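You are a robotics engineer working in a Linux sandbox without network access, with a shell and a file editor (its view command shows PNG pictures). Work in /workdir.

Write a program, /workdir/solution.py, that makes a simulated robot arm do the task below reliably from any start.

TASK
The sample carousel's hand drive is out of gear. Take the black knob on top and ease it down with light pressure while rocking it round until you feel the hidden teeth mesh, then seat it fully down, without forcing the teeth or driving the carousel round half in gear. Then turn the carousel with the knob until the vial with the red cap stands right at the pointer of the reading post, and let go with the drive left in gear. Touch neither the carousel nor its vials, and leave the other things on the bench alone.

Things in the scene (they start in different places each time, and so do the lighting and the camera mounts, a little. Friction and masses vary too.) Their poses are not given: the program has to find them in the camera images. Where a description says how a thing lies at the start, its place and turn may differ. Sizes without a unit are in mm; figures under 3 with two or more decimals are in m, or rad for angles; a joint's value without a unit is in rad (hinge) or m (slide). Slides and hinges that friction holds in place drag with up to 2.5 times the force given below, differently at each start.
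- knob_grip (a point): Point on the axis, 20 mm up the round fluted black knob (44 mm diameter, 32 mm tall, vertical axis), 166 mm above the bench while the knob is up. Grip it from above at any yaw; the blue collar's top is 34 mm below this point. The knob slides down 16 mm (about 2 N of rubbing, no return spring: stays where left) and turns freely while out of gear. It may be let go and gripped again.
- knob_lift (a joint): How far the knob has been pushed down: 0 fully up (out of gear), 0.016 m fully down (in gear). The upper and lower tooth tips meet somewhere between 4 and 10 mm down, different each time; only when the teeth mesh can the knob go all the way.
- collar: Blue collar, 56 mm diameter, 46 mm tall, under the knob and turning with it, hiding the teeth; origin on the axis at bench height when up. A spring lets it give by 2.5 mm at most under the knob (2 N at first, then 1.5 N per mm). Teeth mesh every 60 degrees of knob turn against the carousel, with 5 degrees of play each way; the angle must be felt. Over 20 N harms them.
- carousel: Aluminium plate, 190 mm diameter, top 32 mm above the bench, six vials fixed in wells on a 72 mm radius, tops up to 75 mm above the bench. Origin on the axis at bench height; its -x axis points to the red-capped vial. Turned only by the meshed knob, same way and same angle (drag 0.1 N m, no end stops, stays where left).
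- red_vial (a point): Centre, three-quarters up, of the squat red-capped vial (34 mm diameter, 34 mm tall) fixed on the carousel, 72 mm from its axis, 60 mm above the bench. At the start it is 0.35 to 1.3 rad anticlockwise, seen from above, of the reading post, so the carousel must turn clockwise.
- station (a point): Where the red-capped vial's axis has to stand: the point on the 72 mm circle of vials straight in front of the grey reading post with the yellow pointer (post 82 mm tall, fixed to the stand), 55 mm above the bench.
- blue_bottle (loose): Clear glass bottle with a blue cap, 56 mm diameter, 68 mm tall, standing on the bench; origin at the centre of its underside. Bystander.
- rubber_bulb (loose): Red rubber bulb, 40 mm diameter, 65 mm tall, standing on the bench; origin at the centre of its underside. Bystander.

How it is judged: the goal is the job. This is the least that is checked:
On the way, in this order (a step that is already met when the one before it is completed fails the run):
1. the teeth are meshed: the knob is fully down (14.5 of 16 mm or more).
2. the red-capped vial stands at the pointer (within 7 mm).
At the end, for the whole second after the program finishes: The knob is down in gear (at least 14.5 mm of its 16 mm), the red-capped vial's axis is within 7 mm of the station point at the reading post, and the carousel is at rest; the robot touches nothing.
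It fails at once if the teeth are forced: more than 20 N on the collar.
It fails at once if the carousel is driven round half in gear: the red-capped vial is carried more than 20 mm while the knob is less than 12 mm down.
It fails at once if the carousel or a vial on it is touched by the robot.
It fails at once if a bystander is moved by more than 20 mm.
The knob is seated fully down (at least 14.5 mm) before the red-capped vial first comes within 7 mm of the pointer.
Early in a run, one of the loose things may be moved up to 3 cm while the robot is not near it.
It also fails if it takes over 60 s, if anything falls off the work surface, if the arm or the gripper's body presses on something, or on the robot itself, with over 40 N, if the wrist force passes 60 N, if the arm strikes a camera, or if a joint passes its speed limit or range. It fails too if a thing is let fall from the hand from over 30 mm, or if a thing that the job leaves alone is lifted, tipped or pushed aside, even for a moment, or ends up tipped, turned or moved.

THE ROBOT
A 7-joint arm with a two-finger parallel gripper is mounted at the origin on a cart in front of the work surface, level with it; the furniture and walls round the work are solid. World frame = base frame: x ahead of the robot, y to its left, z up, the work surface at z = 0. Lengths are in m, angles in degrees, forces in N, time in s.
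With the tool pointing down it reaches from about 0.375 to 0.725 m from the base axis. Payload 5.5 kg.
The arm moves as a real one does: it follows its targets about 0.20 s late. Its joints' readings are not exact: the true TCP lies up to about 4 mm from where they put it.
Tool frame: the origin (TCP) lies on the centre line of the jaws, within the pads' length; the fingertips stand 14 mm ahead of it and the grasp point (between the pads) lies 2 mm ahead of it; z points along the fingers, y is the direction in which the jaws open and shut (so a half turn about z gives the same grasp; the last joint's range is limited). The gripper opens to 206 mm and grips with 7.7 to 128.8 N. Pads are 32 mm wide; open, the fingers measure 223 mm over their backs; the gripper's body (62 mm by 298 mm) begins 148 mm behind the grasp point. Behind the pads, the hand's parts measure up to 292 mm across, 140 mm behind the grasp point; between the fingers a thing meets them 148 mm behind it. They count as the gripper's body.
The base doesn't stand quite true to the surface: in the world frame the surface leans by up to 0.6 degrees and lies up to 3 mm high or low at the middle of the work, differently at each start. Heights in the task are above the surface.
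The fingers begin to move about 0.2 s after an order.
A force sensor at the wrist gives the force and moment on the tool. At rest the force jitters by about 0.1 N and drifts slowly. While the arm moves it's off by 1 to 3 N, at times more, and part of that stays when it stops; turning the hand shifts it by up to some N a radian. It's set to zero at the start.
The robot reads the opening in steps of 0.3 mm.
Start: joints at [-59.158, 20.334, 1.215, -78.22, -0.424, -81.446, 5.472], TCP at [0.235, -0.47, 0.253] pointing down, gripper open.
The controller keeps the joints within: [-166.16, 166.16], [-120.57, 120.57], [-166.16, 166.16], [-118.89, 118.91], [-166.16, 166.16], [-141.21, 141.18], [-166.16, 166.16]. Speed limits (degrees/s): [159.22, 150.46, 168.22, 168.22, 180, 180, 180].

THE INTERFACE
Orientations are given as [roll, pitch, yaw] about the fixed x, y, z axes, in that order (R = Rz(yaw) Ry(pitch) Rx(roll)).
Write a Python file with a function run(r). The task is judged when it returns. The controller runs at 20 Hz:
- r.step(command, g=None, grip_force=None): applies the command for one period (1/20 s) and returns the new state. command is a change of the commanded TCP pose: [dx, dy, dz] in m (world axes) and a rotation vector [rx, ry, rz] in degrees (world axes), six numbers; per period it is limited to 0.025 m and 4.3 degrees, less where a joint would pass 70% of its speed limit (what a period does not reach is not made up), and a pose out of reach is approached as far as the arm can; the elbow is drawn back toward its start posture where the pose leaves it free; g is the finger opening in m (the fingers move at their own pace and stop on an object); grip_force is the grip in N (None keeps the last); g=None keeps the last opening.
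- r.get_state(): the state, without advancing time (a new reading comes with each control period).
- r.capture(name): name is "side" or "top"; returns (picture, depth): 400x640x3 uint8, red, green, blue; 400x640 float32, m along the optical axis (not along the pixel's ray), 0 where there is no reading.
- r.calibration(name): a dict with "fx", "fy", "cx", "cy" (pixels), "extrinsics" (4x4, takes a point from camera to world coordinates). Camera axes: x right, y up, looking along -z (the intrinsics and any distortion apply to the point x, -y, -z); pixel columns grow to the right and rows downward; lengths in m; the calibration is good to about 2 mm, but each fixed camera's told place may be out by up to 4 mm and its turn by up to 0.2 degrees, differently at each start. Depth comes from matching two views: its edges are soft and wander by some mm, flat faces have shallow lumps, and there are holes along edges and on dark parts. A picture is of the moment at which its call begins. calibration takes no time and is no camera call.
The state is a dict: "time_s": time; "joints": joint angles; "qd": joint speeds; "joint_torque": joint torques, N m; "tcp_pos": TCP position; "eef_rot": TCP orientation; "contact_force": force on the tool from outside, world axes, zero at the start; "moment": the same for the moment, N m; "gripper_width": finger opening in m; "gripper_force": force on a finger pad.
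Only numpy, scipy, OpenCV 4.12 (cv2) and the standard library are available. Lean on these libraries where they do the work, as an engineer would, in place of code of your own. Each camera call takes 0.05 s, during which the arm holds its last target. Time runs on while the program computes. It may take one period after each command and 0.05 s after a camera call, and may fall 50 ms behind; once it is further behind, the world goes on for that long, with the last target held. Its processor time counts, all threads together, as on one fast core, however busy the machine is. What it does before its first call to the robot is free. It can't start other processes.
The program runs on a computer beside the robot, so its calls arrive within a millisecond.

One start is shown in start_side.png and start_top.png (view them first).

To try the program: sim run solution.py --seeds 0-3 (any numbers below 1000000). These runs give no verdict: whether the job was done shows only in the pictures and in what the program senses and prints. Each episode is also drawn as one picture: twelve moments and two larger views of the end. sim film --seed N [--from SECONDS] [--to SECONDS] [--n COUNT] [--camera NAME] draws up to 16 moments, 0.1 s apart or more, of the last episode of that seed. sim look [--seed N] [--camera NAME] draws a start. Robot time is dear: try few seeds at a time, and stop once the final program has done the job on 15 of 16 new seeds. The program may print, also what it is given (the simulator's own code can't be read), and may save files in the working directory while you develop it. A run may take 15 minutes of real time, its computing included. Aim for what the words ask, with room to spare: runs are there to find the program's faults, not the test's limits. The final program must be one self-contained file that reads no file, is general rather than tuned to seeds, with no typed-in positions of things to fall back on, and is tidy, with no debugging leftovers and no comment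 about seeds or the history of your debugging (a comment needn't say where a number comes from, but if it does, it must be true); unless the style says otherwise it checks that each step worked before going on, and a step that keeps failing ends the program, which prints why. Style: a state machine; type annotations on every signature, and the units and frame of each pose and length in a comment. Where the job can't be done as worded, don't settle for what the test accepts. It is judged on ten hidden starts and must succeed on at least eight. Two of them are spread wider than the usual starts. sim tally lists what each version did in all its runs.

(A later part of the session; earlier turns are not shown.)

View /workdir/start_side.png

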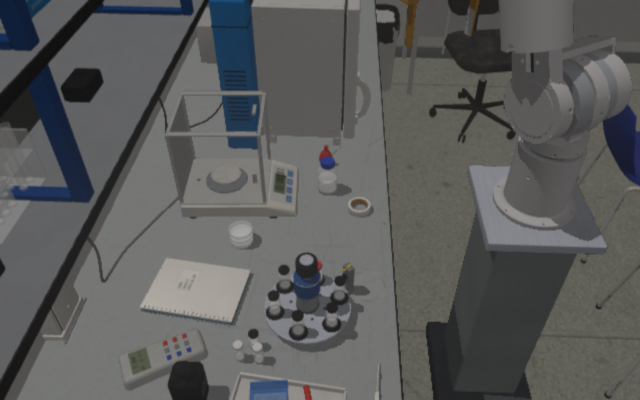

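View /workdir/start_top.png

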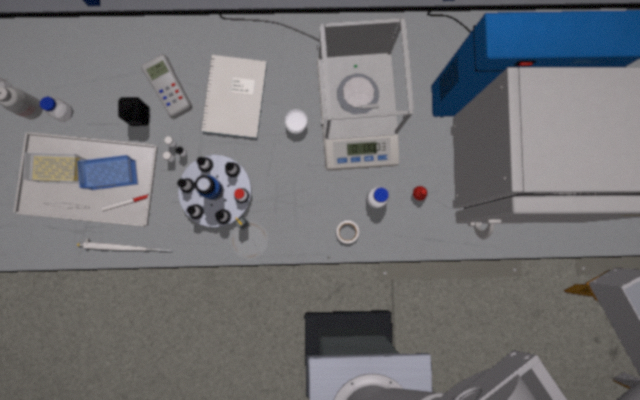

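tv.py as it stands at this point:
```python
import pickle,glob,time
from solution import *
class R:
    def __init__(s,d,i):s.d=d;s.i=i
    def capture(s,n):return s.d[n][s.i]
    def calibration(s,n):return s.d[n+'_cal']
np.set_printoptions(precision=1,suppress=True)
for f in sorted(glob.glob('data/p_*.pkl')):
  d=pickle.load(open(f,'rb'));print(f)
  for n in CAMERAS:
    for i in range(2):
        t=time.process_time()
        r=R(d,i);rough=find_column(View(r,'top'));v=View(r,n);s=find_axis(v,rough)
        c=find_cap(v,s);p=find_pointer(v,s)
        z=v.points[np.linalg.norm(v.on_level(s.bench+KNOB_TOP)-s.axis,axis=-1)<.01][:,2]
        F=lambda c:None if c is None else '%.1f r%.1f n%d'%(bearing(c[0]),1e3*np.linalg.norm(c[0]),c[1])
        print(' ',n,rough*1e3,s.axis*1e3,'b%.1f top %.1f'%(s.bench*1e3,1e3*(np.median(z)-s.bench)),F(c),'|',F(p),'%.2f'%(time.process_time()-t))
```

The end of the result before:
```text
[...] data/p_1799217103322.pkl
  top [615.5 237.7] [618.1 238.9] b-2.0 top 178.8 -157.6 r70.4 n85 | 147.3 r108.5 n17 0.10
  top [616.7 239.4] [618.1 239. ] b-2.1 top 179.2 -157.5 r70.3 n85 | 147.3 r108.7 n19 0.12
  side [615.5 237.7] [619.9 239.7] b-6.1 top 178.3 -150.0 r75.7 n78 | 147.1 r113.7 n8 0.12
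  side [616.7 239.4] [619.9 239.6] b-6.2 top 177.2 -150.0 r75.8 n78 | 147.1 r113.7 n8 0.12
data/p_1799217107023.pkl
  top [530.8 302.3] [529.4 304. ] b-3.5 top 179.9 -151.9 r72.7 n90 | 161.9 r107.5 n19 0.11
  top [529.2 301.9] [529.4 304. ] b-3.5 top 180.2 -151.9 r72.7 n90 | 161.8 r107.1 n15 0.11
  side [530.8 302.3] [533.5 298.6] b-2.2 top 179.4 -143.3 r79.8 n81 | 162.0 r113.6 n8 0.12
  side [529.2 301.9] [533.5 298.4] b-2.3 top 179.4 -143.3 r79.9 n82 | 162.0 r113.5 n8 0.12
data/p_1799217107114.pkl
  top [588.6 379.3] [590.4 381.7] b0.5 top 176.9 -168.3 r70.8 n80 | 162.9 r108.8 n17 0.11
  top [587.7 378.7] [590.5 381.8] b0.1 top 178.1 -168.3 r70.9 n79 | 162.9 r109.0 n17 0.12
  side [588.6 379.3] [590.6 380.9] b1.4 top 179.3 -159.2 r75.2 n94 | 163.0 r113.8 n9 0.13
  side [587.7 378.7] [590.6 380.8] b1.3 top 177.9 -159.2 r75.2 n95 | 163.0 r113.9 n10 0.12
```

```bash
cd /workdir; cat > tv2.py <<'E'
exec(open('tv.py').read().split('for f in')[0])
for f in sorted(glob.glob('data/p_*.pkl')):
  d=pickle.load(open(f,'rb'));print(f)
  r=R(d,0);V=[View(r,n) for n in CAMERAS];rough=find_column(V[0]);S=[find_axis(v,rough) for v in V]
  for fn,h in((find_cap,CAP_HEIGHT),(find_pointer,POINTER_HEIGHT)):
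    A=[];b=[];dz=[]
    for v,s in zip(V,S):
        o=fn(v,s)[0];sl=(o+s.axis-v.origin[:2])/(s.bench+h-v.origin[2])
        A+=[[1,0,-sl[0]],[0,1,-sl[1]]];b+=list(o)
        m=(np.linalg.norm(v.on_level(s.bench+h)-s.axis-o,axis=-1)<.006)&(v.depth>0);dz.append(np.median(v.points[m][:,2])-s.bench)
    x=np.linalg.lstsq(np.array(A),np.array(b),rcond=None)[0]
    print('  h %.1f r %.1f ang %.1f'%((h+x[2])*1e3,np.hypot(*x[:2])*1e3,bearing(x)),np.array(dz)*1e3)
  v,s=V[0],S[0];rad=np.linalg.norm(v.points[...,:2]-s.axis,axis=-1);z=v.points[...,2][(rad>.05)&(rad<.09)&(v.depth>0)]-s.bench
  print('  ',np.percentile(z,[20,40,90,97,99.5])*1e3)
E
python tv2.py
```

```text
data/p_1799217098852.pkl
  h 81.6 r 71.7 ang -142.8 [85.3 87.8]
  h 80.5 r 111.3 ang 151.3 [76.5 78. ]
   [30.3 33.2 82.5 92.5 97.1]
data/p_1799217099202.pkl
  h 81.5 r 71.3 ang -143.1 [82.4 87.4]
  h 80.2 r 110.8 ang -176.2 [80.1 82.3]
   [31.2 34.  85.  94.6 99.2]
data/p_1799217099302.pkl
  h 83.6 r 72.9 ang -108.4 [83.4 86.4]
  h 85.6 r 110.7 ang -144.5 [78.8 85.1]
   [30.8 33.5 83.1 94.4 98.7]
data/p_1799217103322.pkl
  h 80.2 r 71.4 ang -157.4 [87.1 84. ]
  h 78.9 r 110.4 ang 147.6 [77.4 81.5]
   [30.5 33.4 85.3 93.8 97.8]
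data/p_1799217107023.pkl
  h 82.4 r 72.9 ang -150.9 [87.7 78.7]
  h 80.6 r 110.5 ang 162.2 [74.2 81.5]
   [30.6 33.4 84.7 93.9 98.8]
data/p_1799217107114.pkl
  h 82.0 r 72.0 ang -166.7 [84.6 83.4]
  h 81.0 r 111.3 ang 163.1 [75.6 77. ]
   [30.3 33.5 83.9 93.4 98. ]
```

```bash
cd /workdir; sed -i 's/^CAP_HEIGHT = .*/CAP_HEIGHT = 0.082  # middle of the red cap, triangulated from the two cameras/; s/^POINTER_HEIGHT = .*/POINTER_HEIGHT = 0.081/' solution.py; cp solution.py vision_part.py
cat > arm_part.py <<'E'


# ---------------------------------------------------------------- arm

PERIOD = 0.05  # s


class Arm:
    """Keeps the commanded pose of a hand that points straight down."""

    def __init__(self, r: Any) -> None:
        self.r = r
        self.state = r.get_state()
        self.target = self.position  # commanded TCP, world, m
        self.target_yaw = self.yaw  # commanded yaw about world z, degrees, not wrapped

    @property
    def position(self) -> np.ndarray:
        """Measured TCP, world, m."""
        return np.array(self.state["tcp_pos"], float)

    @property
    def yaw(self) -> float:
        """Measured yaw about world z, degrees."""
        return float(self.state["eef_rot"][2])

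    @property
    def wrench(self) -> np.ndarray:
        """Force (N) and moment (N m) on the tool, world axes."""
        return np.r_[self.state["contact_force"], self.state["moment"]]

    def step(self, shift: Any = (0.0, 0.0, 0.0), turn: float = 0.0,
             opening: float | None = None, grip: float | None = None) -> None:
        """One period: shift (world, m), turn (degrees), finger opening (m), grip (N)."""
        self.state = self.r.step([*shift, 0.0, 0.0, turn], g=opening, grip_force=grip)
        self.target = self.target + np.asarray(shift, float)
        self.target_yaw += turn

    def hold(self, periods: int) -> np.ndarray:
        """Stand still; returns the mean wrench (N, N m, world) of the later half of the wait."""
        readings = []
        for _ in range(periods):
            self.step()
            readings.append(self.wrench)
        return np.mean(readings[periods // 2:], axis=0)

    def follow(self, path: Callable[[float], np.ndarray], yaw: float, duration: float) -> None:
        """Run smoothly along path (0..1 to world m) and round to yaw (degrees) in duration (s)."""
        start_yaw = self.target_yaw
        periods = max(2, int(np.ceil(duration / PERIOD)))
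        for k in range(1, periods + 1):
            s = 0.5 - 0.5 * np.cos(np.pi * k / periods)
            self.step(path(s) - self.target, start_yaw + s * (yaw - start_yaw) - self.target_yaw)

    def line(self, goal: np.ndarray, yaw: float, speed: float = 0.15) -> None:
        """Move straight to goal (world, m) and yaw (degrees) at a mean speed (m/s)."""
        start = self.target
        duration = max(0.3, np.linalg.norm(goal - start) / speed, abs(yaw - self.target_yaw) / 50.0)
        self.follow(lambda s: start + s * (goal - start), yaw, duration)

    def swing(self, azimuth: float, yaw: float) -> None:
        """Swing round the base to an azimuth and yaw (degrees), keeping radius and height."""
        start, radius, z = bearing(self.target), np.hypot(*self.target[:2]), self.target[2]
        duration = max(0.3, abs(azimuth - start) / 40.0, abs(yaw - self.target_yaw) / 50.0)
        self.follow(lambda s: np.r_[radius * heading(start + s * (azimuth - start)), z], yaw, duration)
E
cat > logwrap.py <<'E'

import pickle as _p, time as _t
class _L:
    def __init__(s,r): s.r=r;s.log=[];s.cmd=np.zeros(6);s.tag='';s.pics=[]
    def step(s,c,g=None,grip_force=None):
        st=s.r.step(c,g=g,grip_force=grip_force);s.cmd=s.cmd+np.array(c,float);s.log.append((s.tag,s.cmd,st));return st
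    def capture(s,n):
        o=s.r.capture(n);s.pics.append((n,s.r.get_state()['time_s'],o,s.r.calibration(n)));return o
    def __getattr__(s,n): return getattr(s.r,n)
_run=run
def run(r):
    L=_L(r);s0=r.get_state()
    try:_run(L)
    finally:
        n='data/l_%d.pkl'%int(_t.time()*1000);print(n);_p.dump((s0,L.log,L.pics),open(n,'wb'))
E
cat > exp1.py <<'E'
def run(r):
    V=[View(r,n) for n in CAMERAS];rough=find_column(V[0]);S=[find_axis(v,rough) for v in V]
    ax=np.mean([s.axis for s in S],0);b=np.mean([s.bench for s in S]);print(ax,b)
    a=Arm(r);a.step(opening=.08);r.tag='go'
    az=bearing(ax)
    a.line(np.r_[.40*heading(bearing(a.target)),.32],a.target_yaw,.2)
    a.swing(az,az+45)
    a.line(np.r_[ax,.25],az+45,.2);a.hold(8)
    print(a.target-a.position,a.target_yaw,a.state['eef_rot'])
    a.line(np.r_[ax,b+.168],az+45,.1)
    for k in range(2):
        r.tag='grip';z=a.hold(12)
        a.step(opening=.03,grip=8);a.hold(20)
        r.tag='cen'
        j=heading(a.yaw+90)
        for i in range(30):
            f=(a.wrench-z)[:2]@j
            a.step(np.r_[j*np.clip(f*3e-5,-3e-4,3e-4),0])
        if k==0:
            r.tag='open';a.step(opening=.07);a.hold(12);a.line(a.target,az-45)
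    r.tag='firm';a.step(grip=30,opening=.03);z=a.hold(14)
    r.tag='down'
    for i in range(120):
        a.step([0,0,-.00015])
        if a.wrench[2]-z[2]>8:break
    r.tag='hold';a.hold(10)
    r.tag='turn'
    for i in range(100):
        a.step(turn=.6)
        if abs(a.wrench[5]-z[5])>.25:break
    r.tag='hold';a.hold(10)
    a.step(opening=.08);a.hold(15)
E
cat > show.py <<'E'
import pickle,sys,glob,numpy as np
f=sorted(glob.glob('data/l_*.pkl'))[int(sys.argv[1])];s0,L,_=pickle.load(open(f,'rb'))
t0,t1,k=float(sys.argv[2]),float(sys.argv[3]),int(sys.argv[4])
for tag,c,s in L[::k]:
    if t0<=s['time_s']<=t1:
        print('%5.2f %-5s cmd %6.1f %6.1f %6.2f %6.1f | %6.1f %6.1f %6.2f %6.1f | F %5.1f %5.1f %5.1f M %5.2f %5.2f %6.3f w %.1f g %.1f'%(s['time_s'],tag,*((c[:3]+s0['tcp_pos'])*1e3),c[5]+s0['eef_rot'][2],*(s['tcp_pos']*1e3),s['eef_rot'][2],*s['contact_force'],*s['moment'],s['gripper_width']*1e3,s['gripper_force']))
E
cat vision_part.py arm_part.py exp1.py logwrap.py > e.py; sim run e.py --seeds 0; python show.py -1 6 60 2
```

```text
seed 0: ran (26.99 s, 0.09 s of it while the program computed)
  peaks (forces smoothed over 0.04 s; joint_speed as a share of its limit): {'wrist_N': 13.37, 'joint_speed': 0.4}
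  printed:
    [0.62188841 0.28803995] 0.0009460579830202899
    [-0.00042936  0.00100678 -0.0001997 ] 69.85214886913664 [1.79839939e+02 9.63272368e-02 6.99250761e+01]
    data/l_1799217314897.pkl
seed 0 drawn, picture: /workdir/pics/film_7_0.png
1 run
 6.04 go    cmd  621.9  288.0 205.73   69.9 |  623.3  287.8 233.58   69.8 | F  -4.0  -6.7   0.9 M -0.24  0.14  0.078 w 79.9 g 0.0
 6.14 go    cmd  621.9  288.0 191.41   69.9 |  621.7  286.9 219.32   69.8 | F  -5.2  -6.6   0.3 M -0.26  0.16  0.083 w 79.9 g 0.0
 6.24 go    cmd  621.9  288.0 179.52   69.9 |  621.3  286.5 205.02   69.8 | F  -5.2  -6.9   0.2 M -0.25  0.15  0.082 w 79.9 g 0.0
 6.34 go    cmd  621.9  288.0 171.68   69.9 |  621.0  286.2 191.51   69.8 | F  -4.9  -6.9  -0.2 M -0.24  0.13  0.080 w 79.9 g 0.0
 6.44 go    cmd  621.9  288.0 168.95   69.9 |  620.6  286.1 180.25   69.8 | F  -5.0  -6.8  -1.3 M -0.26  0.14  0.082 w 79.9 g 0.0
 6.54 grip  cmd  621.9  288.0 168.95   69.9 |  620.7  286.4 173.09   69.9 | F  -5.1  -7.1  -1.0 M -0.26  0.15  0.081 w 79.9 g 0.0
 6.64 grip  cmd  621.9  288.0 168.95   69.9 |  621.4  287.1 170.55   69.9 | F  -4.6  -6.7  -0.3 M -0.25  0.15  0.076 w 79.9 g 0.0
 6.74 grip  cmd  621.9  288.0 168.95   69.9 |  621.8  287.6 169.99   69.9 | F  -4.6  -6.5   0.1 M -0.24  0.14  0.078 w 79.9 g 0.0
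 6.84 grip  cmd  621.9  288.0 168.95   69.9 |  621.6  287.5 169.54   69.9 | F  -4.6  -6.6   0.0 M -0.26  0.14  0.082 w 79.9 g 0.0
 6.94 grip  cmd  621.9  288.0 168.95   69.9 |  621.0  287.2 168.90   69.9 | F  -4.7  -6.5   0.2 M -0.25  0.15  0.078 w 79.9 g 0.0
 7.04 grip  cmd  621.9  288.0 168.95   69.9 |  620.6  287.0 168.40   69.9 | F  -4.9  -6.7  -0.2 M -0.26  0.16  0.077 w 79.9 g 0.0
 7.14 grip  cmd  621.9  288.0 168.95   69.9 |  621.1  287.3 168.68   69.9 | F  -4.8  -6.5   0.3 M -0.25  0.15  0.086 w 79.9 g 0.0
 7.24 grip  cmd  621.9  288.0 168.95   69.9 |  621.8  287.5 169.15   69.9 | F  -4.4  -6.4  -0.2 M -0.25  0.14  0.076 w 79.9 g 0.0
 7.34 grip  cmd  621.9  288.0 168.95   69.9 |  622.0  287.7 169.32   69.9 | F  -4.4  -6.8  -0.2 M -0.26  0.13  0.071 w 64.2 g 0.0
 7.44 grip  cmd  621.9  288.0 168.95   69.9 |  622.1  287.6 169.33   69.8 | F  -1.6  -7.5  -0.3 M -0.52 -0.71  0.087 w 43.9 g 8.0
 7.54 grip  cmd  621.9  288.0 168.95   69.9 |  622.3  287.6 169.33   69.8 | F  -3.1  -7.4  -0.1 M -0.46 -0.15  0.096 w 43.9 g 8.0
 7.64 grip  cmd  621.9  288.0 168.95   69.9 |  622.3  287.6 169.33   69.8 | F  -3.6  -7.7  -0.1 M -0.51  0.00  0.089 w 43.9 g 8.0
 7.74 grip  cmd  621.9  288.0 168.95   69.9 |  622.3  287.6 169.33   69.8 | F  -3.8  -8.0   0.1 M -0.62  0.07  0.090 w 43.9 g 8.0
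 7.84 grip  cmd  621.9  288.0 168.95   69.9 |  622.3  287.6 169.33   69.8 | F  -4.0  -8.4   0.1 M -0.71  0.15  0.095 w 43.9 g 8.0
 7.94 grip  cmd  621.9  288.0 168.95   69.9 |  622.3  287.7 169.33   69.8 | F  -4.3  -8.6   0.2 M -0.81  0.22  0.097 w 43.9 g 8.0
 8.04 grip  cmd  621.9  288.0 168.95   69.9 |  622.4  287.7 169.33   69.8 | F  -4.6  -9.0   0.3 M -0.91  0.31  0.088 w 43.9 g 8.0
 8.14 cen   cmd  621.9  288.0 168.95   69.9 |  622.4  287.7 169.32   69.8 | F  -4.8  -9.3   0.5 M -0.99  0.39  0.096 w 43.9 g 8.0
 8.24 cen   cmd  622.0  288.0 168.95   69.9 |  622.4  287.7 169.32   69.8 | F  -5.2  -9.7   0.6 M -1.09  0.50  0.093 w 43.9 g 8.0
 8.34 cen   cmd  622.0  288.0 168.95   69.9 |  622.5  287.8 169.32   69.8 | F  -5.9 -10.1   1.1 M -1.21  0.71  0.091 w 43.9 g 8.0
 8.44 cen   cmd  622.0  288.0 168.95   69.9 |  622.5  287.8 169.31   69.8 | F  -6.8 -10.5   1.5 M -1.32  0.96  0.097 w 43.9 g 8.0
 8.54 cen   cmd  622.0  288.0 168.95   69.9 |  622.6  287.8 169.30   69.8 | F  -7.1 -10.9   1.5 M -1.41  1.10  0.093 w 43.9 g 8.0
 8.64 cen   cmd  621.9  288.0 168.95   69.9 |  622.6  287.9 169.29   69.8 | F  -7.3 -11.1   1.4 M -1.46  1.14  0.096 w 43.9 g 8.0
 8.74 cen   cmd  621.9  288.1 168.95   69.9 |  622.5  287.9 169.29   69.8 | F  -7.1 -11.1   1.4 M -1.47  1.08  0.099 w 43.9 g 8.0
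 8.84 cen   cmd  621.8  288.1 168.95   69.9 |  622.5  287.8 169.29   69.8 | F  -6.7 -11.0   1.0 M -1.45  0.98  0.097 w 43.9 g 8.0
 8.94 cen   cmd  621.8  288.1 168.95   69.9 |  622.5  287.9 169.30   69.8 | F  -6.4 -11.1   0.6 M -1.49  0.88  0.096 w 43.9 g 8.0
 9.04 cen   cmd  621.8  288.1 168.95   69.9 |  622.5  287.9 169.31   69.8 | F  -6.3 -11.3   0.5 M -1.55  0.84  0.098 w 43.9 g 8.0
 9.14 cen   cmd  621.8  288.1 168.95   69.9 |  622.5  287.9 169.31   69.8 | F  -6.4 -11.4   0.4 M -1.59  0.86  0.100 w 43.9 g 8.0
 9.24 cen   cmd  621.8  288.1 168.95   69.9 |  622.4  287.8 169.32   69.8 | F  -5.5 -11.0  -0.0 M -1.45  0.54  0.084 w 43.9 g 8.0
 9.34 cen   cmd  621.9  288.1 168.95   69.9 |  622.4  287.8 169.34   69.8 | F  -4.9 -10.9  -0.9 M -1.46  0.37  0.097 w 43.9 g 8.0
 9.44 cen   cmd  621.9  288.0 168.95   69.9 |  622.4  287.8 169.34   69.8 | F  -4.5 -10.7  -1.1 M -1.41  0.22  0.091 w 43.9 g 8.0
 9.54 cen   cmd  622.0  288.0 168.95   69.9 |  622.3  287.8 169.35   69.8 | F  -4.1 -10.6  -1.7 M -1.37  0.10  0.088 w 43.9 g 8.0
 9.64 open  cmd  622.1  288.0 168.95   69.9 |  622.3  287.8 169.35   69.8 | F  -3.9 -10.5  -1.8 M -1.32  0.06  0.084 w 43.9 g 8.0
 9.74 open  cmd  622.1  288.0 168.95   69.9 |  622.3  287.8 169.35   69.8 | F  -4.1 -10.3  -1.7 M -1.28  0.06  0.085 w 43.9 g 8.0
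 9.84 open  cmd  622.1  288.0 168.95   69.9 |  622.2  288.1 169.37   69.9 | F  -4.6  -7.0   0.1 M -0.29  0.15  0.080 w 49.3 g 0.0
 9.94 open  cmd  622.1  288.0 168.95   69.9 |  622.2  288.7 169.50   69.9 | F  -4.6  -6.6   0.1 M -0.25  0.15  0.086 w 66.4 g 0.0
10.04 open  cmd  622.1  288.0 168.95   69.9 |  622.3  288.5 169.51   69.9 | F  -4.7  -6.7   0.1 M -0.26  0.15  0.080 w 69.6 g 0.0
10.14 open  cmd  622.1  288.0 168.95   69.9 |  622.3  288.1 169.43   69.9 | F  -4.6  -6.6   0.0 M -0.26  0.14  0.079 w 69.9 g 0.0
10.24 open  cmd  622.1  288.0 168.95   69.9 |  622.4  287.9 169.37   69.9 | F  -4.6  -6.7   0.1 M -0.26  0.14  0.076 w 69.9 g 0.0
10.34 open  cmd  622.1  288.0 168.95   69.2 |  622.2  287.7 169.36   69.8 | F  -4.6  -6.9  -0.1 M -0.27  0.15  0.079 w 69.9 g 0.0
10.44 open  cmd  622.1  288.0 168.95   67.1 |  622.1  287.7 169.35   69.7 | F  -4.7  -6.4   0.1 M -0.26  0.15  0.090 w 69.9 g 0.0
10.54 open  cmd  622.1  288.0 168.95   63.8 |  622.1  287.7 169.35   68.5 | F  -4.4  -6.7   0.2 M -0.25  0.16  0.087 w 69.9 g 0.0
10.64 open  cmd  622.1  288.0 168.95   59.3 |  622.3  287.7 169.38   66.3 | F  -4.5  -7.3  -0.0 M -0.26  0.15  0.088 w 69.9 g 0.0
10.74 open  cmd  622.1  288.0 168.95   53.8 |  622.2  287.6 169.39   62.9 | F  -4.7  -6.7   0.2 M -0.25  0.16  0.087 w 69.9 g 0.0
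10.84 open  cmd  622.1  288.0 168.95   47.4 |  622.2  287.7 169.38   58.4 | F  -5.2  -6.3  -0.5 M -0.23  0.17  0.086 w 69.9 g 0.0
10.94 open  cmd  622.1  288.0 168.95   40.2 |  622.2  287.7 169.38   52.9 | F  -4.9  -5.9  -0.4 M -0.21  0.17  0.076 w 69.9 g 0.0
11.04 open  cmd  622.1  288.0 168.95   32.7 |  622.2  287.7 169.37   46.5 | F  -4.9  -5.4   0.2 M -0.21  0.18  0.071 w 69.9 g 0.0
11.14 open  cmd  622.1  288.0 168.95   24.9 |  622.2  287.7 169.37   39.5 | F  -6.1  -4.5   0.2 M -0.18  0.18  0.067 w 69.9 g 0.0
11.24 open  cmd  622.1  288.0 168.95   17.0 |  622.2  287.7 169.37   32.1 | F  -5.5  -3.6  -0.1 M -0.16  0.18  0.058 w 69.9 g 0.0
11.34 open  cmd  622.1  288.0 168.95    9.5 |  622.2  287.7 169.36   24.4 | F  -5.5  -3.2  -0.3 M -0.13  0.18  0.056 w 69.9 g 0.0
11.44 open  cmd  622.1  288.0 168.95    2.4 |  622.2  287.7 169.36   16.7 | F  -5.1  -3.4  -1.0 M -0.11  0.17  0.043 w 69.9 g 0.0
11.54 open  cmd  622.1  288.0 168.95   -4.1 |  622.3  287.7 169.36    9.3 | F  -4.7  -2.8  -0.8 M -0.11  0.16  0.049 w 69.9 g 0.0
11.64 open  cmd  622.1  288.0 168.95   -9.6 |  622.3  287.7 169.35    2.4 | F  -4.5  -2.3   1.0 M -0.08  0.15  0.036 w 69.9 g 0.0
11.74 open  cmd  622.1  288.0 168.95  -14.1 |  622.3  287.7 169.36   -3.9 | F  -3.9  -2.5   0.1 M -0.07  0.14  0.024 w 69.9 g 0.0
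11.84 open  cmd  622.1  288.0 168.95  -17.4 |  622.3  287.6 169.36   -9.2 | F  -4.2  -1.6   0.1 M -0.06  0.13  0.024 w 69.9 g 0.0
11.94 open  cmd  622.1  288.0 168.95  -19.5 |  622.3  287.6 169.35  -13.6 | F  -3.1  -1.0  -0.1 M -0.04  0.12  0.021 w 69.9 g 0.0
12.04 open  cmd  622.1  288.0 168.95  -20.1 |  622.3  287.6 169.35  -16.8 | F  -3.6  -0.9  -0.3 M -0.04  0.12  0.013 w 69.9 g 0.0
12.14 grip  cmd  622.1  288.0 168.95  -20.1 |  622.4  287.6 169.35  -18.7 | F  -3.2  -0.7  -0.2 M -0.05  0.11  0.018 w 69.9 g 0.0
12.24 grip  cmd  622.1  288.0 168.95  -20.1 |  622.1  288.2 169.23  -19.7 | F  -3.2  -1.0   0.1 M -0.10  0.09  0.018 w 69.9 g 0.0
12.34 grip  cmd  622.1  288.0 168.95  -20.1 |  621.8  290.3 168.64  -19.9 | F  -3.3   0.0   0.5 M  0.01  0.10  0.030 w 69.9 g 0.0
12.44 grip  cmd  622.1  288.0 168.95  -20.1 |  621.0  290.8 167.32  -19.9 | F  -3.6   0.1  -0.2 M  0.02  0.11  0.026 w 69.9 g 0.0
12.54 grip  cmd  622.1  288.0 168.95  -20.1 |  620.4  289.3 167.16  -20.0 | F  -3.3  -0.2  -0.2 M -0.03  0.11  0.020 w 69.9 g 0.0
12.64 grip  cmd  622.1  288.0 168.95  -20.1 |  620.7  287.7 168.19  -20.1 | F  -3.4  -0.5   0.1 M -0.04  0.10  0.022 w 69.9 g 0.0
12.74 grip  cmd  622.1  288.0 168.95  -20.1 |  621.1  287.0 169.17  -20.2 | F  -3.2  -0.6   0.2 M -0.04  0.10  0.018 w 69.9 g 0.0
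12.84 grip  cmd  622.1  288.0 168.95  -20.1 |  621.1  286.9 169.48  -20.2 | F  -3.5  -0.6   0.0 M -0.06  0.13  0.020 w 69.9 g 0.0
12.94 grip  cmd  622.1  288.0 168.95  -20.1 |  621.6  287.2 169.38  -20.2 | F  -3.2  -0.6  -0.1 M -0.03  0.10  0.017 w 54.2 g 0.0
13.04 grip  cmd  622.1  288.0 168.95  -20.1 |  621.6  286.9 169.29  -20.2 | F  -4.5  -1.5   1.6 M -0.10  0.47  0.033 w 43.9 g 8.0
13.14 grip  cmd  622.1  288.0 168.95  -20.1 |  621.7  287.0 169.30  -20.2 | F  -5.2  -2.7   0.8 M -0.56  0.70  0.032 w 43.9 g 8.0
13.24 grip  cmd  622.1  288.0 168.95  -20.1 |  621.7  287.1 169.28  -20.2 | F  -6.0  -3.2   1.6 M -0.78  0.90  0.029 w 43.9 g 8.0
13.34 grip  cmd  622.1  288.0 168.95  -20.1 |  621.8  287.1 169.28  -20.2 | F  -6.7  -3.7   1.6 M -0.95  1.09  0.026 w 43.9 g 8.0
13.44 grip  cmd  622.1  288.0 168.95  -20.1 |  621.8  287.1 169.26  -20.2 | F  -7.3  -4.1   1.6 M -1.10  1.26  0.029 w 43.9 g 8.0
13.54 grip  cmd  622.1  288.0 168.95  -20.1 |  621.8  287.1 169.26  -20.2 | F  -7.3  -4.2   1.6 M -1.09  1.24  0.024 w 43.9 g 8.0
13.64 grip  cmd  622.1  288.0 168.95  -20.1 |  621.8  287.2 169.26  -20.2 | F  -7.2  -4.2   1.4 M -1.08  1.24  0.020 w 43.9 g 8.0
13.74 cen   cmd  622.0  287.8 168.95  -20.1 |  621.8  287.2 169.26  -20.2 | F  -7.1  -4.2   1.4 M -1.09  1.24  0.031 w 43.9 g 8.0
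13.84 cen   cmd  621.9  287.6 168.95  -20.1 |  621.8  287.1 169.25  -20.2 | F  -7.2  -4.0   1.5 M -1.05  1.24  0.015 w 43.9 g 8.0
13.94 cen   cmd  621.8  287.3 168.95  -20.1 |  621.8  287.1 169.24  -20.2 | F  -7.1  -3.5   1.6 M -0.92  1.19  0.018 w 43.9 g 8.0
14.04 cen   cmd  621.7  287.0 168.95  -20.1 |  621.8  287.1 169.25  -20.2 | F  -7.1  -2.9   1.1 M -0.80  1.19  0.014 w 43.9 g 8.0
14.14 cen   cmd  621.7  286.8 168.95  -20.1 |  621.8  287.0 169.27  -20.1 | F  -6.8  -2.3   0.4 M -0.61  1.15  0.015 w 43.9 g 8.0
14.24 cen   cmd  621.6  286.6 168.95  -20.1 |  621.8  286.9 169.27  -20.1 | F  -6.7  -1.6   0.0 M -0.41  1.09  0.010 w 43.9 g 8.0
14.34 cen   cmd  621.6  286.5 168.95  -20.1 |  621.7  286.9 169.28  -20.1 | F  -6.5  -0.9  -0.4 M -0.17  1.03  0.011 w 43.9 g 8.0
14.44 cen   cmd  621.5  286.4 168.95  -20.1 |  621.7  286.8 169.29  -20.1 | F  -6.2  -0.0  -0.8 M  0.07  0.95  0.007 w 43.9 g 8.0
14.54 cen   cmd  621.5  286.4 168.95  -20.1 |  621.7  286.8 169.29  -20.1 | F  -6.0   0.7  -1.2 M  0.32  0.87  0.006 w 43.9 g 8.0
14.64 cen   cmd  621.5  286.4 168.95  -20.1 |  621.7  286.7 169.30  -20.1 | F  -5.8   1.3  -1.7 M  0.54  0.82  0.007 w 43.9 g 8.0
14.74 cen   cmd  621.5  286.4 168.95  -20.1 |  621.7  286.7 169.31  -20.1 | F  -5.6   2.0  -2.1 M  0.75  0.76  0.008 w 43.9 g 8.0
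14.84 cen   cmd  621.6  286.5 168.95  -20.1 |  621.7  286.6 169.31  -20.1 | F  -5.6   2.5  -2.3 M  0.92  0.73  0.006 w 43.9 g 8.0
14.94 cen   cmd  621.6  286.6 168.95  -20.1 |  621.7  286.6 169.31  -20.1 | F  -5.7   2.8  -2.4 M  1.03  0.75  0.015 w 43.9 g 8.0
15.04 cen   cmd  621.6  286.7 168.95  -20.1 |  621.7  286.6 169.31  -20.1 | F  -6.2   3.0  -2.3 M  1.04  0.88  0.025 w 43.9 g 8.0
15.14 cen   cmd  621.7  286.9 168.95  -20.1 |  621.8  286.6 169.30  -20.1 | F  -6.9   2.8  -2.0 M  0.99  1.09  0.028 w 43.9 g 8.0
15.24 firm  cmd  621.7  286.9 168.95  -20.1 |  621.8  286.7 169.29  -20.1 | F  -7.6   2.4  -1.6 M  0.88  1.37  0.031 w 43.4 g 30.0
15.34 firm  cmd  621.7  286.9 168.95  -20.1 |  621.9  286.7 169.28  -20.1 | F  -8.3   2.0  -1.0 M  0.78  1.54  0.037 w 43.4 g 30.0
15.44 firm  cmd  621.7  286.9 168.95  -20.1 |  621.9  286.7 169.28  -20.1 | F  -8.2   2.0  -1.1 M  0.80  1.50  0.037 w 43.4 g 30.0
15.54 firm  cmd  621.7  286.9 168.95  -20.1 |  621.9  286.7 169.29  -20.1 | F  -7.9   2.1  -1.5 M  0.87  1.38  0.025 w 43.4 g 30.0
15.64 firm  cmd  621.7  286.9 168.95  -20.1 |  621.8  286.7 169.29  -20.1 | F  -7.4   2.3  -1.7 M  0.93  1.28  0.026 w 43.4 g 30.0
15.74 firm  cmd  621.7  286.9 168.95  -20.1 |  621.8  286.7 169.30  -20.1 | F  -7.1   2.5  -2.0 M  1.01  1.18  0.027 w 43.4 g 30.0
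15.84 firm  cmd  621.7  286.9 168.95  -20.1 |  621.8  286.7 169.30  -20.1 | F  -6.9   2.8  -2.5 M  1.09  1.10  0.028 w 43.4 g 30.0
15.94 firm  cmd  621.7  286.9 168.95  -20.1 |  621.8  286.7 169.30  -20.1 | F  -6.7   3.2  -2.8 M  1.20  1.02  0.030 w 43.4 g 30.0
16.04 down  cmd  621.7  286.9 168.65  -20.1 |  621.8  286.6 169.30  -20.1 | F  -6.3   3.3  -3.0 M  1.30  0.92  0.031 w 43.4 g 30.0
16.14 down  cmd  621.7  286.9 168.35  -20.1 |  621.7  286.6 169.29  -20.1 | F  -6.1   3.7  -1.8 M  1.36  0.85  0.022 w 43.4 g 30.0
16.24 down  cmd  621.7  286.9 168.05  -20.1 |  621.8  286.6 169.23  -20.1 | F  -7.1   3.5   1.6 M  1.31  1.16  0.029 w 43.4 g 30.0
16.34 down  cmd  621.7  286.9 167.75  -20.1 |  621.8  286.6 169.13  -20.1 | F  -7.3   3.4   1.6 M  1.28  1.25  0.035 w 43.4 g 30.0
16.44 down  cmd  621.7  286.9 167.45  -20.1 |  621.8  286.6 168.86  -20.1 | F  -7.5   3.4   1.6 M  1.29  1.23  0.033 w 43.4 g 30.0
16.54 down  cmd  621.7  286.9 167.15  -20.1 |  621.8  286.6 168.54  -20.1 | F  -7.2   3.6   1.6 M  1.30  1.22  0.034 w 43.4 g 30.0
16.64 down  cmd  621.7  286.9 166.85  -20.1 |  621.8  286.6 168.23  -20.1 | F  -7.2   3.7   1.6 M  1.31  1.22  0.030 w 43.4 g 30.0
16.74 down  cmd  621.7  286.9 166.55  -20.1 |  621.8  286.6 167.93  -20.1 | F  -7.3   3.6   1.6 M  1.31  1.21  0.028 w 43.4 g 30.0
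16.84 down  cmd  621.7  286.9 166.25  -20.1 |  621.8  286.6 167.64  -20.1 | F  -7.1   3.6   1.6 M  1.31  1.22  0.027 w 43.4 g 30.0
16.94 down  cmd  621.7  286.9 165.95  -20.1 |  621.8  286.6 167.34  -20.1 | F  -7.2   3.4   1.4 M  1.31  1.21  0.031 w 43.4 g 30.0
17.04 down  cmd  621.7  286.9 165.65  -20.1 |  621.8  286.7 167.03  -20.1 | F  -7.3   3.4   1.8 M  1.31  1.23  0.031 w 43.4 g 30.0
17.14 down  cmd  621.7  286.9 165.35  -20.1 |  621.8  286.7 166.73  -20.1 | F  -7.1   3.7   1.8 M  1.32  1.22  0.030 w 43.4 g 30.0
17.24 down  cmd  621.7  286.9 165.05  -20.1 |  621.8  286.6 166.43  -20.1 | F  -7.2   3.5   1.7 M  1.31  1.22  0.029 w 43.4 g 30.0
17.34 down  cmd  621.7  286.9 164.75  -20.1 |  621.8  286.7 166.13  -20.1 | F  -7.2   3.4   1.5 M  1.31  1.22  0.037 w 43.4 g 30.0
17.44 down  cmd  621.7  286.9 164.45  -20.1 |  621.8  286.7 165.83  -20.1 | F  -7.3   3.3   1.4 M  1.31  1.23  0.030 w 43.4 g 30.0
17.54 down  cmd  621.7  286.9 164.15  -20.1 |  621.8  286.7 165.53  -20.1 | F  -7.3   3.4   1.5 M  1.31  1.23  0.033 w 43.4 g 30.0
17.64 down  cmd  621.7  286.9 163.85  -20.1 |  621.8  286.7 165.23  -20.1 | F  -7.3   3.4   1.4 M  1.31  1.23  0.031 w 43.4 g 30.0
17.74 down  cmd  621.7  286.9 163.55  -20.1 |  621.8  286.7 164.94  -20.1 | F  -7.6   3.4   1.6 M  1.32  1.24  0.033 w 43.4 g 30.0
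17.84 down  cmd  621.7  286.9 163.25  -20.1 |  621.8  286.7 164.63  -20.1 | F  -7.4   3.6   1.5 M  1.33  1.24  0.037 w 43.4 g 30.0
17.94 down  cmd  621.7  286.9 162.95  -20.1 |  621.8  286.7 164.33  -20.1 | F  -7.4   3.6   1.6 M  1.33  1.23  0.029 w 43.4 g 30.0
18.04 down  cmd  621.7  286.9 162.65  -20.1 |  621.8  286.7 164.03  -20.1 | F  -7.3   3.5   1.7 M  1.32  1.23  0.035 w 43.4 g 30.0
18.14 down  cmd  621.7  286.9 162.35  -20.1 |  621.8  286.7 163.72  -20.1 | F  -7.4   3.5   1.7 M  1.33  1.22  0.028 w 43.4 g 30.0
18.24 down  cmd  621.7  286.9 162.05  -20.1 |  621.8  286.7 163.43  -20.1 | F  -7.4   3.4   1.4 M  1.33  1.23  0.038 w 43.4 g 30.0
18.34 down  cmd  621.7  286.9 161.75  -20.1 |  621.8  286.7 163.13  -20.1 | F  -7.3   3.4   1.6 M  1.33  1.23  0.034 w 43.4 g 30.0
18.44 down  cmd  621.7  286.9 161.45  -20.1 |  621.8  286.7 162.89  -20.1 | F  -7.7   3.6   4.4 M  1.34  1.37  0.033 w 43.4 g 30.0
18.54 down  cmd  621.7  286.9 161.15  -20.1 |  621.8  286.7 162.75  -20.1 | F  -8.0   3.3   4.8 M  1.28  1.47  0.026 w 43.4 g 30.0
18.64 down  cmd  621.7  286.9 160.85  -20.1 |  621.8  286.7 162.51  -20.1 | F  -8.2   3.4   5.1 M  1.27  1.49  0.036 w 43.4 g 30.0
18.74 down  cmd  621.7  286.9 160.55  -20.1 |  621.9  286.7 162.23  -20.1 | F  -8.3   3.4   5.6 M  1.27  1.51  0.035 w 43.4 g 30.0
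18.84 down  cmd  621.7  286.9 160.25  -20.1 |  621.9  286.7 161.95  -20.1 | F  -8.4   3.5   5.7 M  1.27  1.54  0.033 w 43.4 g 30.0
18.94 hold  cmd  621.7  286.9 160.10  -20.1 |  621.9  286.7 161.69  -20.1 | F  -8.2   3.3   6.3 M  1.26  1.57  0.027 w 43.4 g 30.0
19.04 hold  cmd  621.7  286.9 160.10  -20.1 |  621.9  286.7 161.45  -20.1 | F  -8.4   3.3   6.5 M  1.28  1.56  0.034 w 43.4 g 30.0
19.14 hold  cmd  621.7  286.9 160.10  -20.1 |  621.9  286.7 161.34  -20.1 | F  -8.4   3.3   6.7 M  1.28  1.58  0.031 w 43.4 g 30.0
19.24 hold  cmd  621.7  286.9 160.10  -20.1 |  621.9  286.7 161.32  -20.1 | F  -8.5   3.4   6.7 M  1.26  1.61  0.034 w 43.4 g 30.0
19.34 hold  cmd  621.7  286.9 160.10  -20.1 |  621.9  286.7 161.32  -20.1 | F  -8.4   3.4   6.7 M  1.25  1.62  0.037 w 43.4 g 30.0
19.44 turn  cmd  621.7  286.9 160.10  -19.5 |  621.9  286.7 161.31  -20.1 | F  -8.4   3.4   6.7 M  1.26  1.62  0.038 w 43.4 g 30.0
19.54 turn  cmd  621.7  286.9 160.10  -18.3 |  621.9  286.7 161.31  -20.1 | F  -8.6   3.5   6.8 M  1.34  1.68 -0.030 w 43.4 g 30.0
19.64 turn  cmd  621.7  286.9 160.10  -17.1 |  621.9  286.7 161.31  -19.3 | F  -8.7   3.8   7.0 M  1.31  1.65 -0.034 w 43.4 g 30.0
19.74 turn  cmd  621.7  286.9 160.10  -15.9 |  621.9  286.7 161.29  -18.3 | F  -8.9   3.3   7.0 M  1.28  1.62 -0.031 w 43.4 g 30.0
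19.84 turn  cmd  621.7  286.9 160.10  -14.7 |  621.9  286.7 161.31  -17.2 | F  -9.0   3.1   6.4 M  1.29  1.63 -0.023 w 43.4 g 30.0
19.94 turn  cmd  621.7  286.9 160.10  -13.5 |  621.9  286.7 161.29  -16.0 | F  -9.0   3.2   6.6 M  1.30  1.64 -0.025 w 43.4 g 30.0
20.04 turn  cmd  621.7  286.9 160.10  -12.3 |  621.9  286.7 161.30  -14.8 | F  -9.2   3.2   6.7 M  1.31  1.65 -0.032 w 43.4 g 30.0
20.14 turn  cmd  621.7  286.9 160.10  -11.1 |  621.9  286.7 161.30  -13.6 | F  -9.0   2.9   6.6 M  1.30  1.67 -0.026 w 43.4 g 30.0
20.24 turn  cmd  621.7  286.9 160.10   -9.9 |  621.9  286.6 161.30  -12.4 | F  -9.4   2.9   6.6 M  1.29  1.67 -0.028 w 43.4 g 30.0
20.34 turn  cmd  621.7  286.9 160.10   -8.7 |  621.8  286.7 161.29  -11.2 | F  -9.2   2.7   6.6 M  1.28  1.68 -0.030 w 43.4 g 30.0
20.44 turn  cmd  621.7  286.9 160.10   -7.5 |  621.8  286.6 161.29  -10.0 | F  -9.2   3.0   6.9 M  1.28  1.68 -0.029 w 43.4 g 30.0
20.54 turn  cmd  621.7  286.9 160.10   -6.3 |  621.8  286.6 161.28   -8.8 | F  -9.2   2.7   6.8 M  1.27  1.70 -0.031 w 43.4 g 30.0
20.64 turn  cmd  621.7  286.9 160.10   -5.1 |  621.8  286.6 161.29   -7.6 | F  -9.2   2.4   6.5 M  1.27  1.70 -0.026 w 43.4 g 30.0
20.74 turn  cmd  621.7  286.9 160.10   -3.9 |  621.8  286.6 161.29   -6.4 | F  -9.8   2.5   6.5 M  1.27  1.71 -0.022 w 43.4 g 30.0
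20.84 turn  cmd  621.7  286.9 160.10   -2.7 |  621.8  286.6 161.29   -5.2 | F  -9.6   2.4   6.9 M  1.26  1.72 -0.016 w 43.4 g 30.0
20.94 turn  cmd  621.7  286.9 160.10   -1.5 |  621.8  286.6 161.29   -4.0 | F -10.0   2.1   6.4 M  1.27  1.72 -0.011 w 43.4 g 30.0
21.04 turn  cmd  621.7  286.9 160.10   -0.3 |  621.8  286.6 161.29   -2.8 | F -10.0   2.2   6.7 M  1.25  1.73 -0.021 w 43.4 g 30.0
21.14 turn  cmd  621.7  286.9 160.10    0.9 |  621.8  286.6 161.28   -1.6 | F  -9.8   2.4   6.8 M  1.25  1.73 -0.012 w 43.4 g 30.0
21.24 turn  cmd  621.7  286.9 160.10    2.1 |  621.8  286.6 161.28   -0.4 | F  -9.6   2.0   7.0 M  1.25  1.75 -0.021 w 43.4 g 30.0
21.34 turn  cmd  621.7  286.9 160.10    3.3 |  621.8  286.6 161.29    0.8 | F  -9.9   2.0   6.9 M  1.25  1.75 -0.013 w 43.4 g 30.0
21.44 turn  cmd  621.7  286.9 160.10    4.5 |  621.8  286.6 161.29    2.0 | F -10.1   2.0   6.9 M  1.24  1.76 -0.019 w 43.4 g 30.0
21.54 turn  cmd  621.7  286.9 160.10    5.7 |  621.8  286.6 161.28    3.2 | F -10.2   1.9   6.7 M  1.23  1.75 -0.026 w 43.4 g 30.0
21.64 turn  cmd  621.7  286.9 160.10    6.9 |  621.8  286.6 161.28    4.4 | F  -9.9   2.0   6.4 M  1.22  1.76 -0.016 w 43.4 g 30.0
21.74 turn  cmd  621.7  286.9 160.10    8.1 |  621.8  286.5 161.28    5.6 | F -10.0   1.7   6.6 M  1.22  1.76 -0.022 w 43.4 g 30.0
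21.84 turn  cmd  621.7  286.9 160.10    9.3 |  621.8  286.5 161.28    6.8 | F  -9.7   1.6   6.9 M  1.21  1.78 -0.019 w 43.4 g 30.0
21.94 turn  cmd  621.7  286.9 160.10   10.5 |  621.8  286.5 161.28    8.0 | F -10.0   1.6   7.0 M  1.20  1.77 -0.012 w 43.4 g 30.0
22.04 turn  cmd  621.7  286.9 160.10   11.7 |  621.8  286.5 161.27    9.2 | F -10.2   1.3   6.7 M  1.20  1.78 -0.016 w 43.4 g 30.0
22.14 turn  cmd  621.7  286.9 160.10   12.9 |  621.8  286.5 161.26   10.4 | F  -9.9   1.2   6.2 M  1.18  1.76 -0.008 w 43.4 g 30.0
22.24 turn  cmd  621.7  286.9 160.10   14.1 |  621.8  286.5 161.24   11.6 | F -10.2   0.9   5.9 M  1.16  1.72  0.010 w 43.4 g 30.0
22.34 turn  cmd  621.7  286.9 160.10   15.3 |  621.7  286.5 161.09   12.8 | F  -9.0   1.3   2.2 M  1.22  1.42  0.061 w 43.4 g 30.0
22.44 turn  cmd  621.7  286.9 160.10   16.5 |  621.8  286.5 160.90   14.0 | F  -9.3   1.1   1.7 M  1.19  1.50  0.039 w 43.4 g 30.0
22.54 turn  cmd  621.7  286.9 160.10   17.7 |  621.8  286.5 160.83   15.2 | F  -9.1   0.9   1.5 M  1.18  1.45  0.038 w 43.4 g 30.0
22.64 turn  cmd  621.7  286.9 160.10   18.9 |  621.8  286.5 160.83   16.4 | F  -9.5   0.5   1.4 M  1.16  1.45  0.037 w 43.4 g 30.0
22.74 turn  cmd  621.7  286.9 160.10   20.1 |  621.8  286.4 160.83   17.6 | F  -9.2   0.5   1.8 M  1.15  1.45  0.028 w 43.4 g 30.0
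22.84 turn  cmd  621.7  286.9 160.10   21.3 |  621.8  286.4 160.83   18.8 | F  -8.9   0.7   1.4 M  1.15  1.46  0.035 w 43.4 g 30.0
22.94 turn  cmd  621.7  286.9 160.10   22.5 |  621.8  286.4 160.83   20.0 | F  -9.4   0.6   1.7 M  1.13  1.47  0.034 w 43.4 g 30.0
23.04 turn  cmd  621.7  286.9 160.10   23.7 |  621.8  286.4 160.83   21.2 | F  -9.4  -0.1   1.7 M  1.11  1.46  0.038 w 43.4 g 30.0
23.14 turn  cmd  621.7  286.9 160.10   24.9 |  621.8  286.4 160.83   22.4 | F  -9.2   0.2   1.5 M  1.10  1.46  0.038 w 43.4 g 30.0
23.24 turn  cmd  621.7  286.9 160.10   26.1 |  621.8  286.4 160.83   23.6 | F  -9.5   0.0   1.7 M  1.10  1.47  0.040 w 43.4 g 30.0
23.34 turn  cmd  621.7  286.9 160.10   27.3 |  621.8  286.4 160.83   24.8 | F  -9.1   0.0   1.5 M  1.08  1.47  0.044 w 43.4 g 30.0
23.44 turn  cmd  621.7  286.9 160.10   28.5 |  621.8  286.4 160.83   26.0 | F  -9.5   0.0   1.6 M  1.06  1.50  0.029 w 43.4 g 30.0
23.54 turn  cmd  621.7  286.9 160.10   29.7 |  621.7  286.4 160.83   27.1 | F  -9.1  -0.1   1.5 M  1.06  1.49 -0.046 w 43.4 g 30.0
23.64 turn  cmd  621.7  286.9 160.10   30.9 |  621.7  286.4 160.83   28.3 | F  -9.5  -0.4   1.3 M  1.05  1.48 -0.059 w 43.4 g 30.0
23.74 turn  cmd  621.7  286.9 160.10   32.1 |  621.7  286.4 160.83   29.5 | F  -9.2  -0.4   1.4 M  1.04  1.45 -0.064 w 43.4 g 30.0
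23.84 turn  cmd  621.7  286.9 160.10   33.3 |  621.7  286.3 160.83   30.7 | F  -8.8  -0.5   1.5 M  1.04  1.43 -0.069 w 43.4 g 30.0
23.94 turn  cmd  621.7  286.9 160.10   34.5 |  621.7  286.3 160.82   31.9 | F  -8.6  -0.6   1.4 M  1.04  1.42 -0.055 w 43.4 g 30.0
24.04 turn  cmd  621.7  286.9 160.10   35.7 |  621.8  286.3 160.80   33.2 | F  -9.5  -0.8   1.9 M  0.95  1.48 -0.061 w 43.4 g 30.0
24.14 turn  cmd  621.7  286.9 160.10   36.9 |  621.8  286.3 160.72   34.4 | F  -9.4  -1.1   3.0 M  0.92  1.56 -0.057 w 43.4 g 30.0
24.24 turn  cmd  621.7  286.9 160.10   38.1 |  621.8  286.3 160.73   35.6 | F  -8.9  -1.4   2.4 M  0.88  1.54 -0.062 w 43.4 g 30.0
24.34 turn  cmd  621.7  286.9 160.10   39.3 |  621.8  286.3 160.73   36.8 | F  -9.4  -1.8   3.0 M  0.87  1.53 -0.055 w 43.4 g 30.0
24.44 hold  cmd  621.7  286.9 160.10   39.9 |  621.8  286.3 160.72   38.1 | F  -9.6  -1.9   3.1 M  0.85  1.48 -0.052 w 43.4 g 30.0
24.54 hold  cmd  621.7  286.9 160.10   39.9 |  621.9  286.3 160.69   39.1 | F -10.4  -2.7   3.5 M  0.52  1.77 -0.051 w 43.4 g 30.0
24.64 hold  cmd  621.7  286.9 160.10   39.9 |  621.9  286.3 160.68   39.6 | F -10.2  -2.5   3.3 M  0.51  1.74 -0.049 w 43.4 g 30.0
24.74 hold  cmd  621.7  286.9 160.10   39.9 |  621.9  286.3 160.68   39.8 | F -10.5  -2.8   3.4 M  0.50  1.75 -0.044 w 43.4 g 30.0
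24.84 hold  cmd  621.7  286.9 160.10   39.9 |  622.0  286.0 160.70   39.9 | F -12.1   3.4   2.2 M  2.47  2.55 -0.041 w 43.4 g 30.0
24.94 hold  cmd  621.7  286.9 160.10   39.9 |  622.0  285.8 160.65   39.9 | F -12.5   6.0   3.3 M  3.22  2.57  0.003 w 43.4 g 30.0
25.04 hold  cmd  621.7  286.9 160.10   39.9 |  621.9  285.7 160.64   39.9 | F -11.2   7.3   3.1 M  3.60  2.15 -0.008 w 43.4 g 30.0
25.14 hold  cmd  621.7  286.9 160.10   39.9 |  622.1  284.9 160.73   39.9 | F  -5.1  -4.6  -0.1 M -0.16  0.14  0.065 w 49.1 g 0.0
25.24 hold  cmd  621.7  286.9 160.10   39.9 |  623.3  282.5 161.38   39.8 | F  -4.9  -5.8   0.0 M -0.27  0.16  0.071 w 71.0 g 0.0
25.34 hold  cmd  621.7  286.9 160.10   39.9 |  624.1  282.9 162.56   39.7 | F  -5.7  -4.8  -0.1 M -0.21  0.17  0.064 w 78.9 g 0.0
25.44 hold  cmd  621.7  286.9 160.10   39.9 |  624.0  284.9 163.05   39.8 | F  -5.2  -4.4   0.1 M -0.17  0.18  0.058 w 79.9 g 0.0
25.54 hold  cmd  621.7  286.9 160.10   39.9 |  623.3  286.3 162.13   39.8 | F  -5.3  -4.5  -0.0 M -0.17  0.19  0.067 w 79.9 g 0.0
25.64 hold  cmd  621.7  286.9 160.10   39.9 |  622.7  286.9 161.01   39.9 | F  -5.5  -4.4  -0.1 M -0.17  0.19  0.067 w 79.9 g 0.0
```

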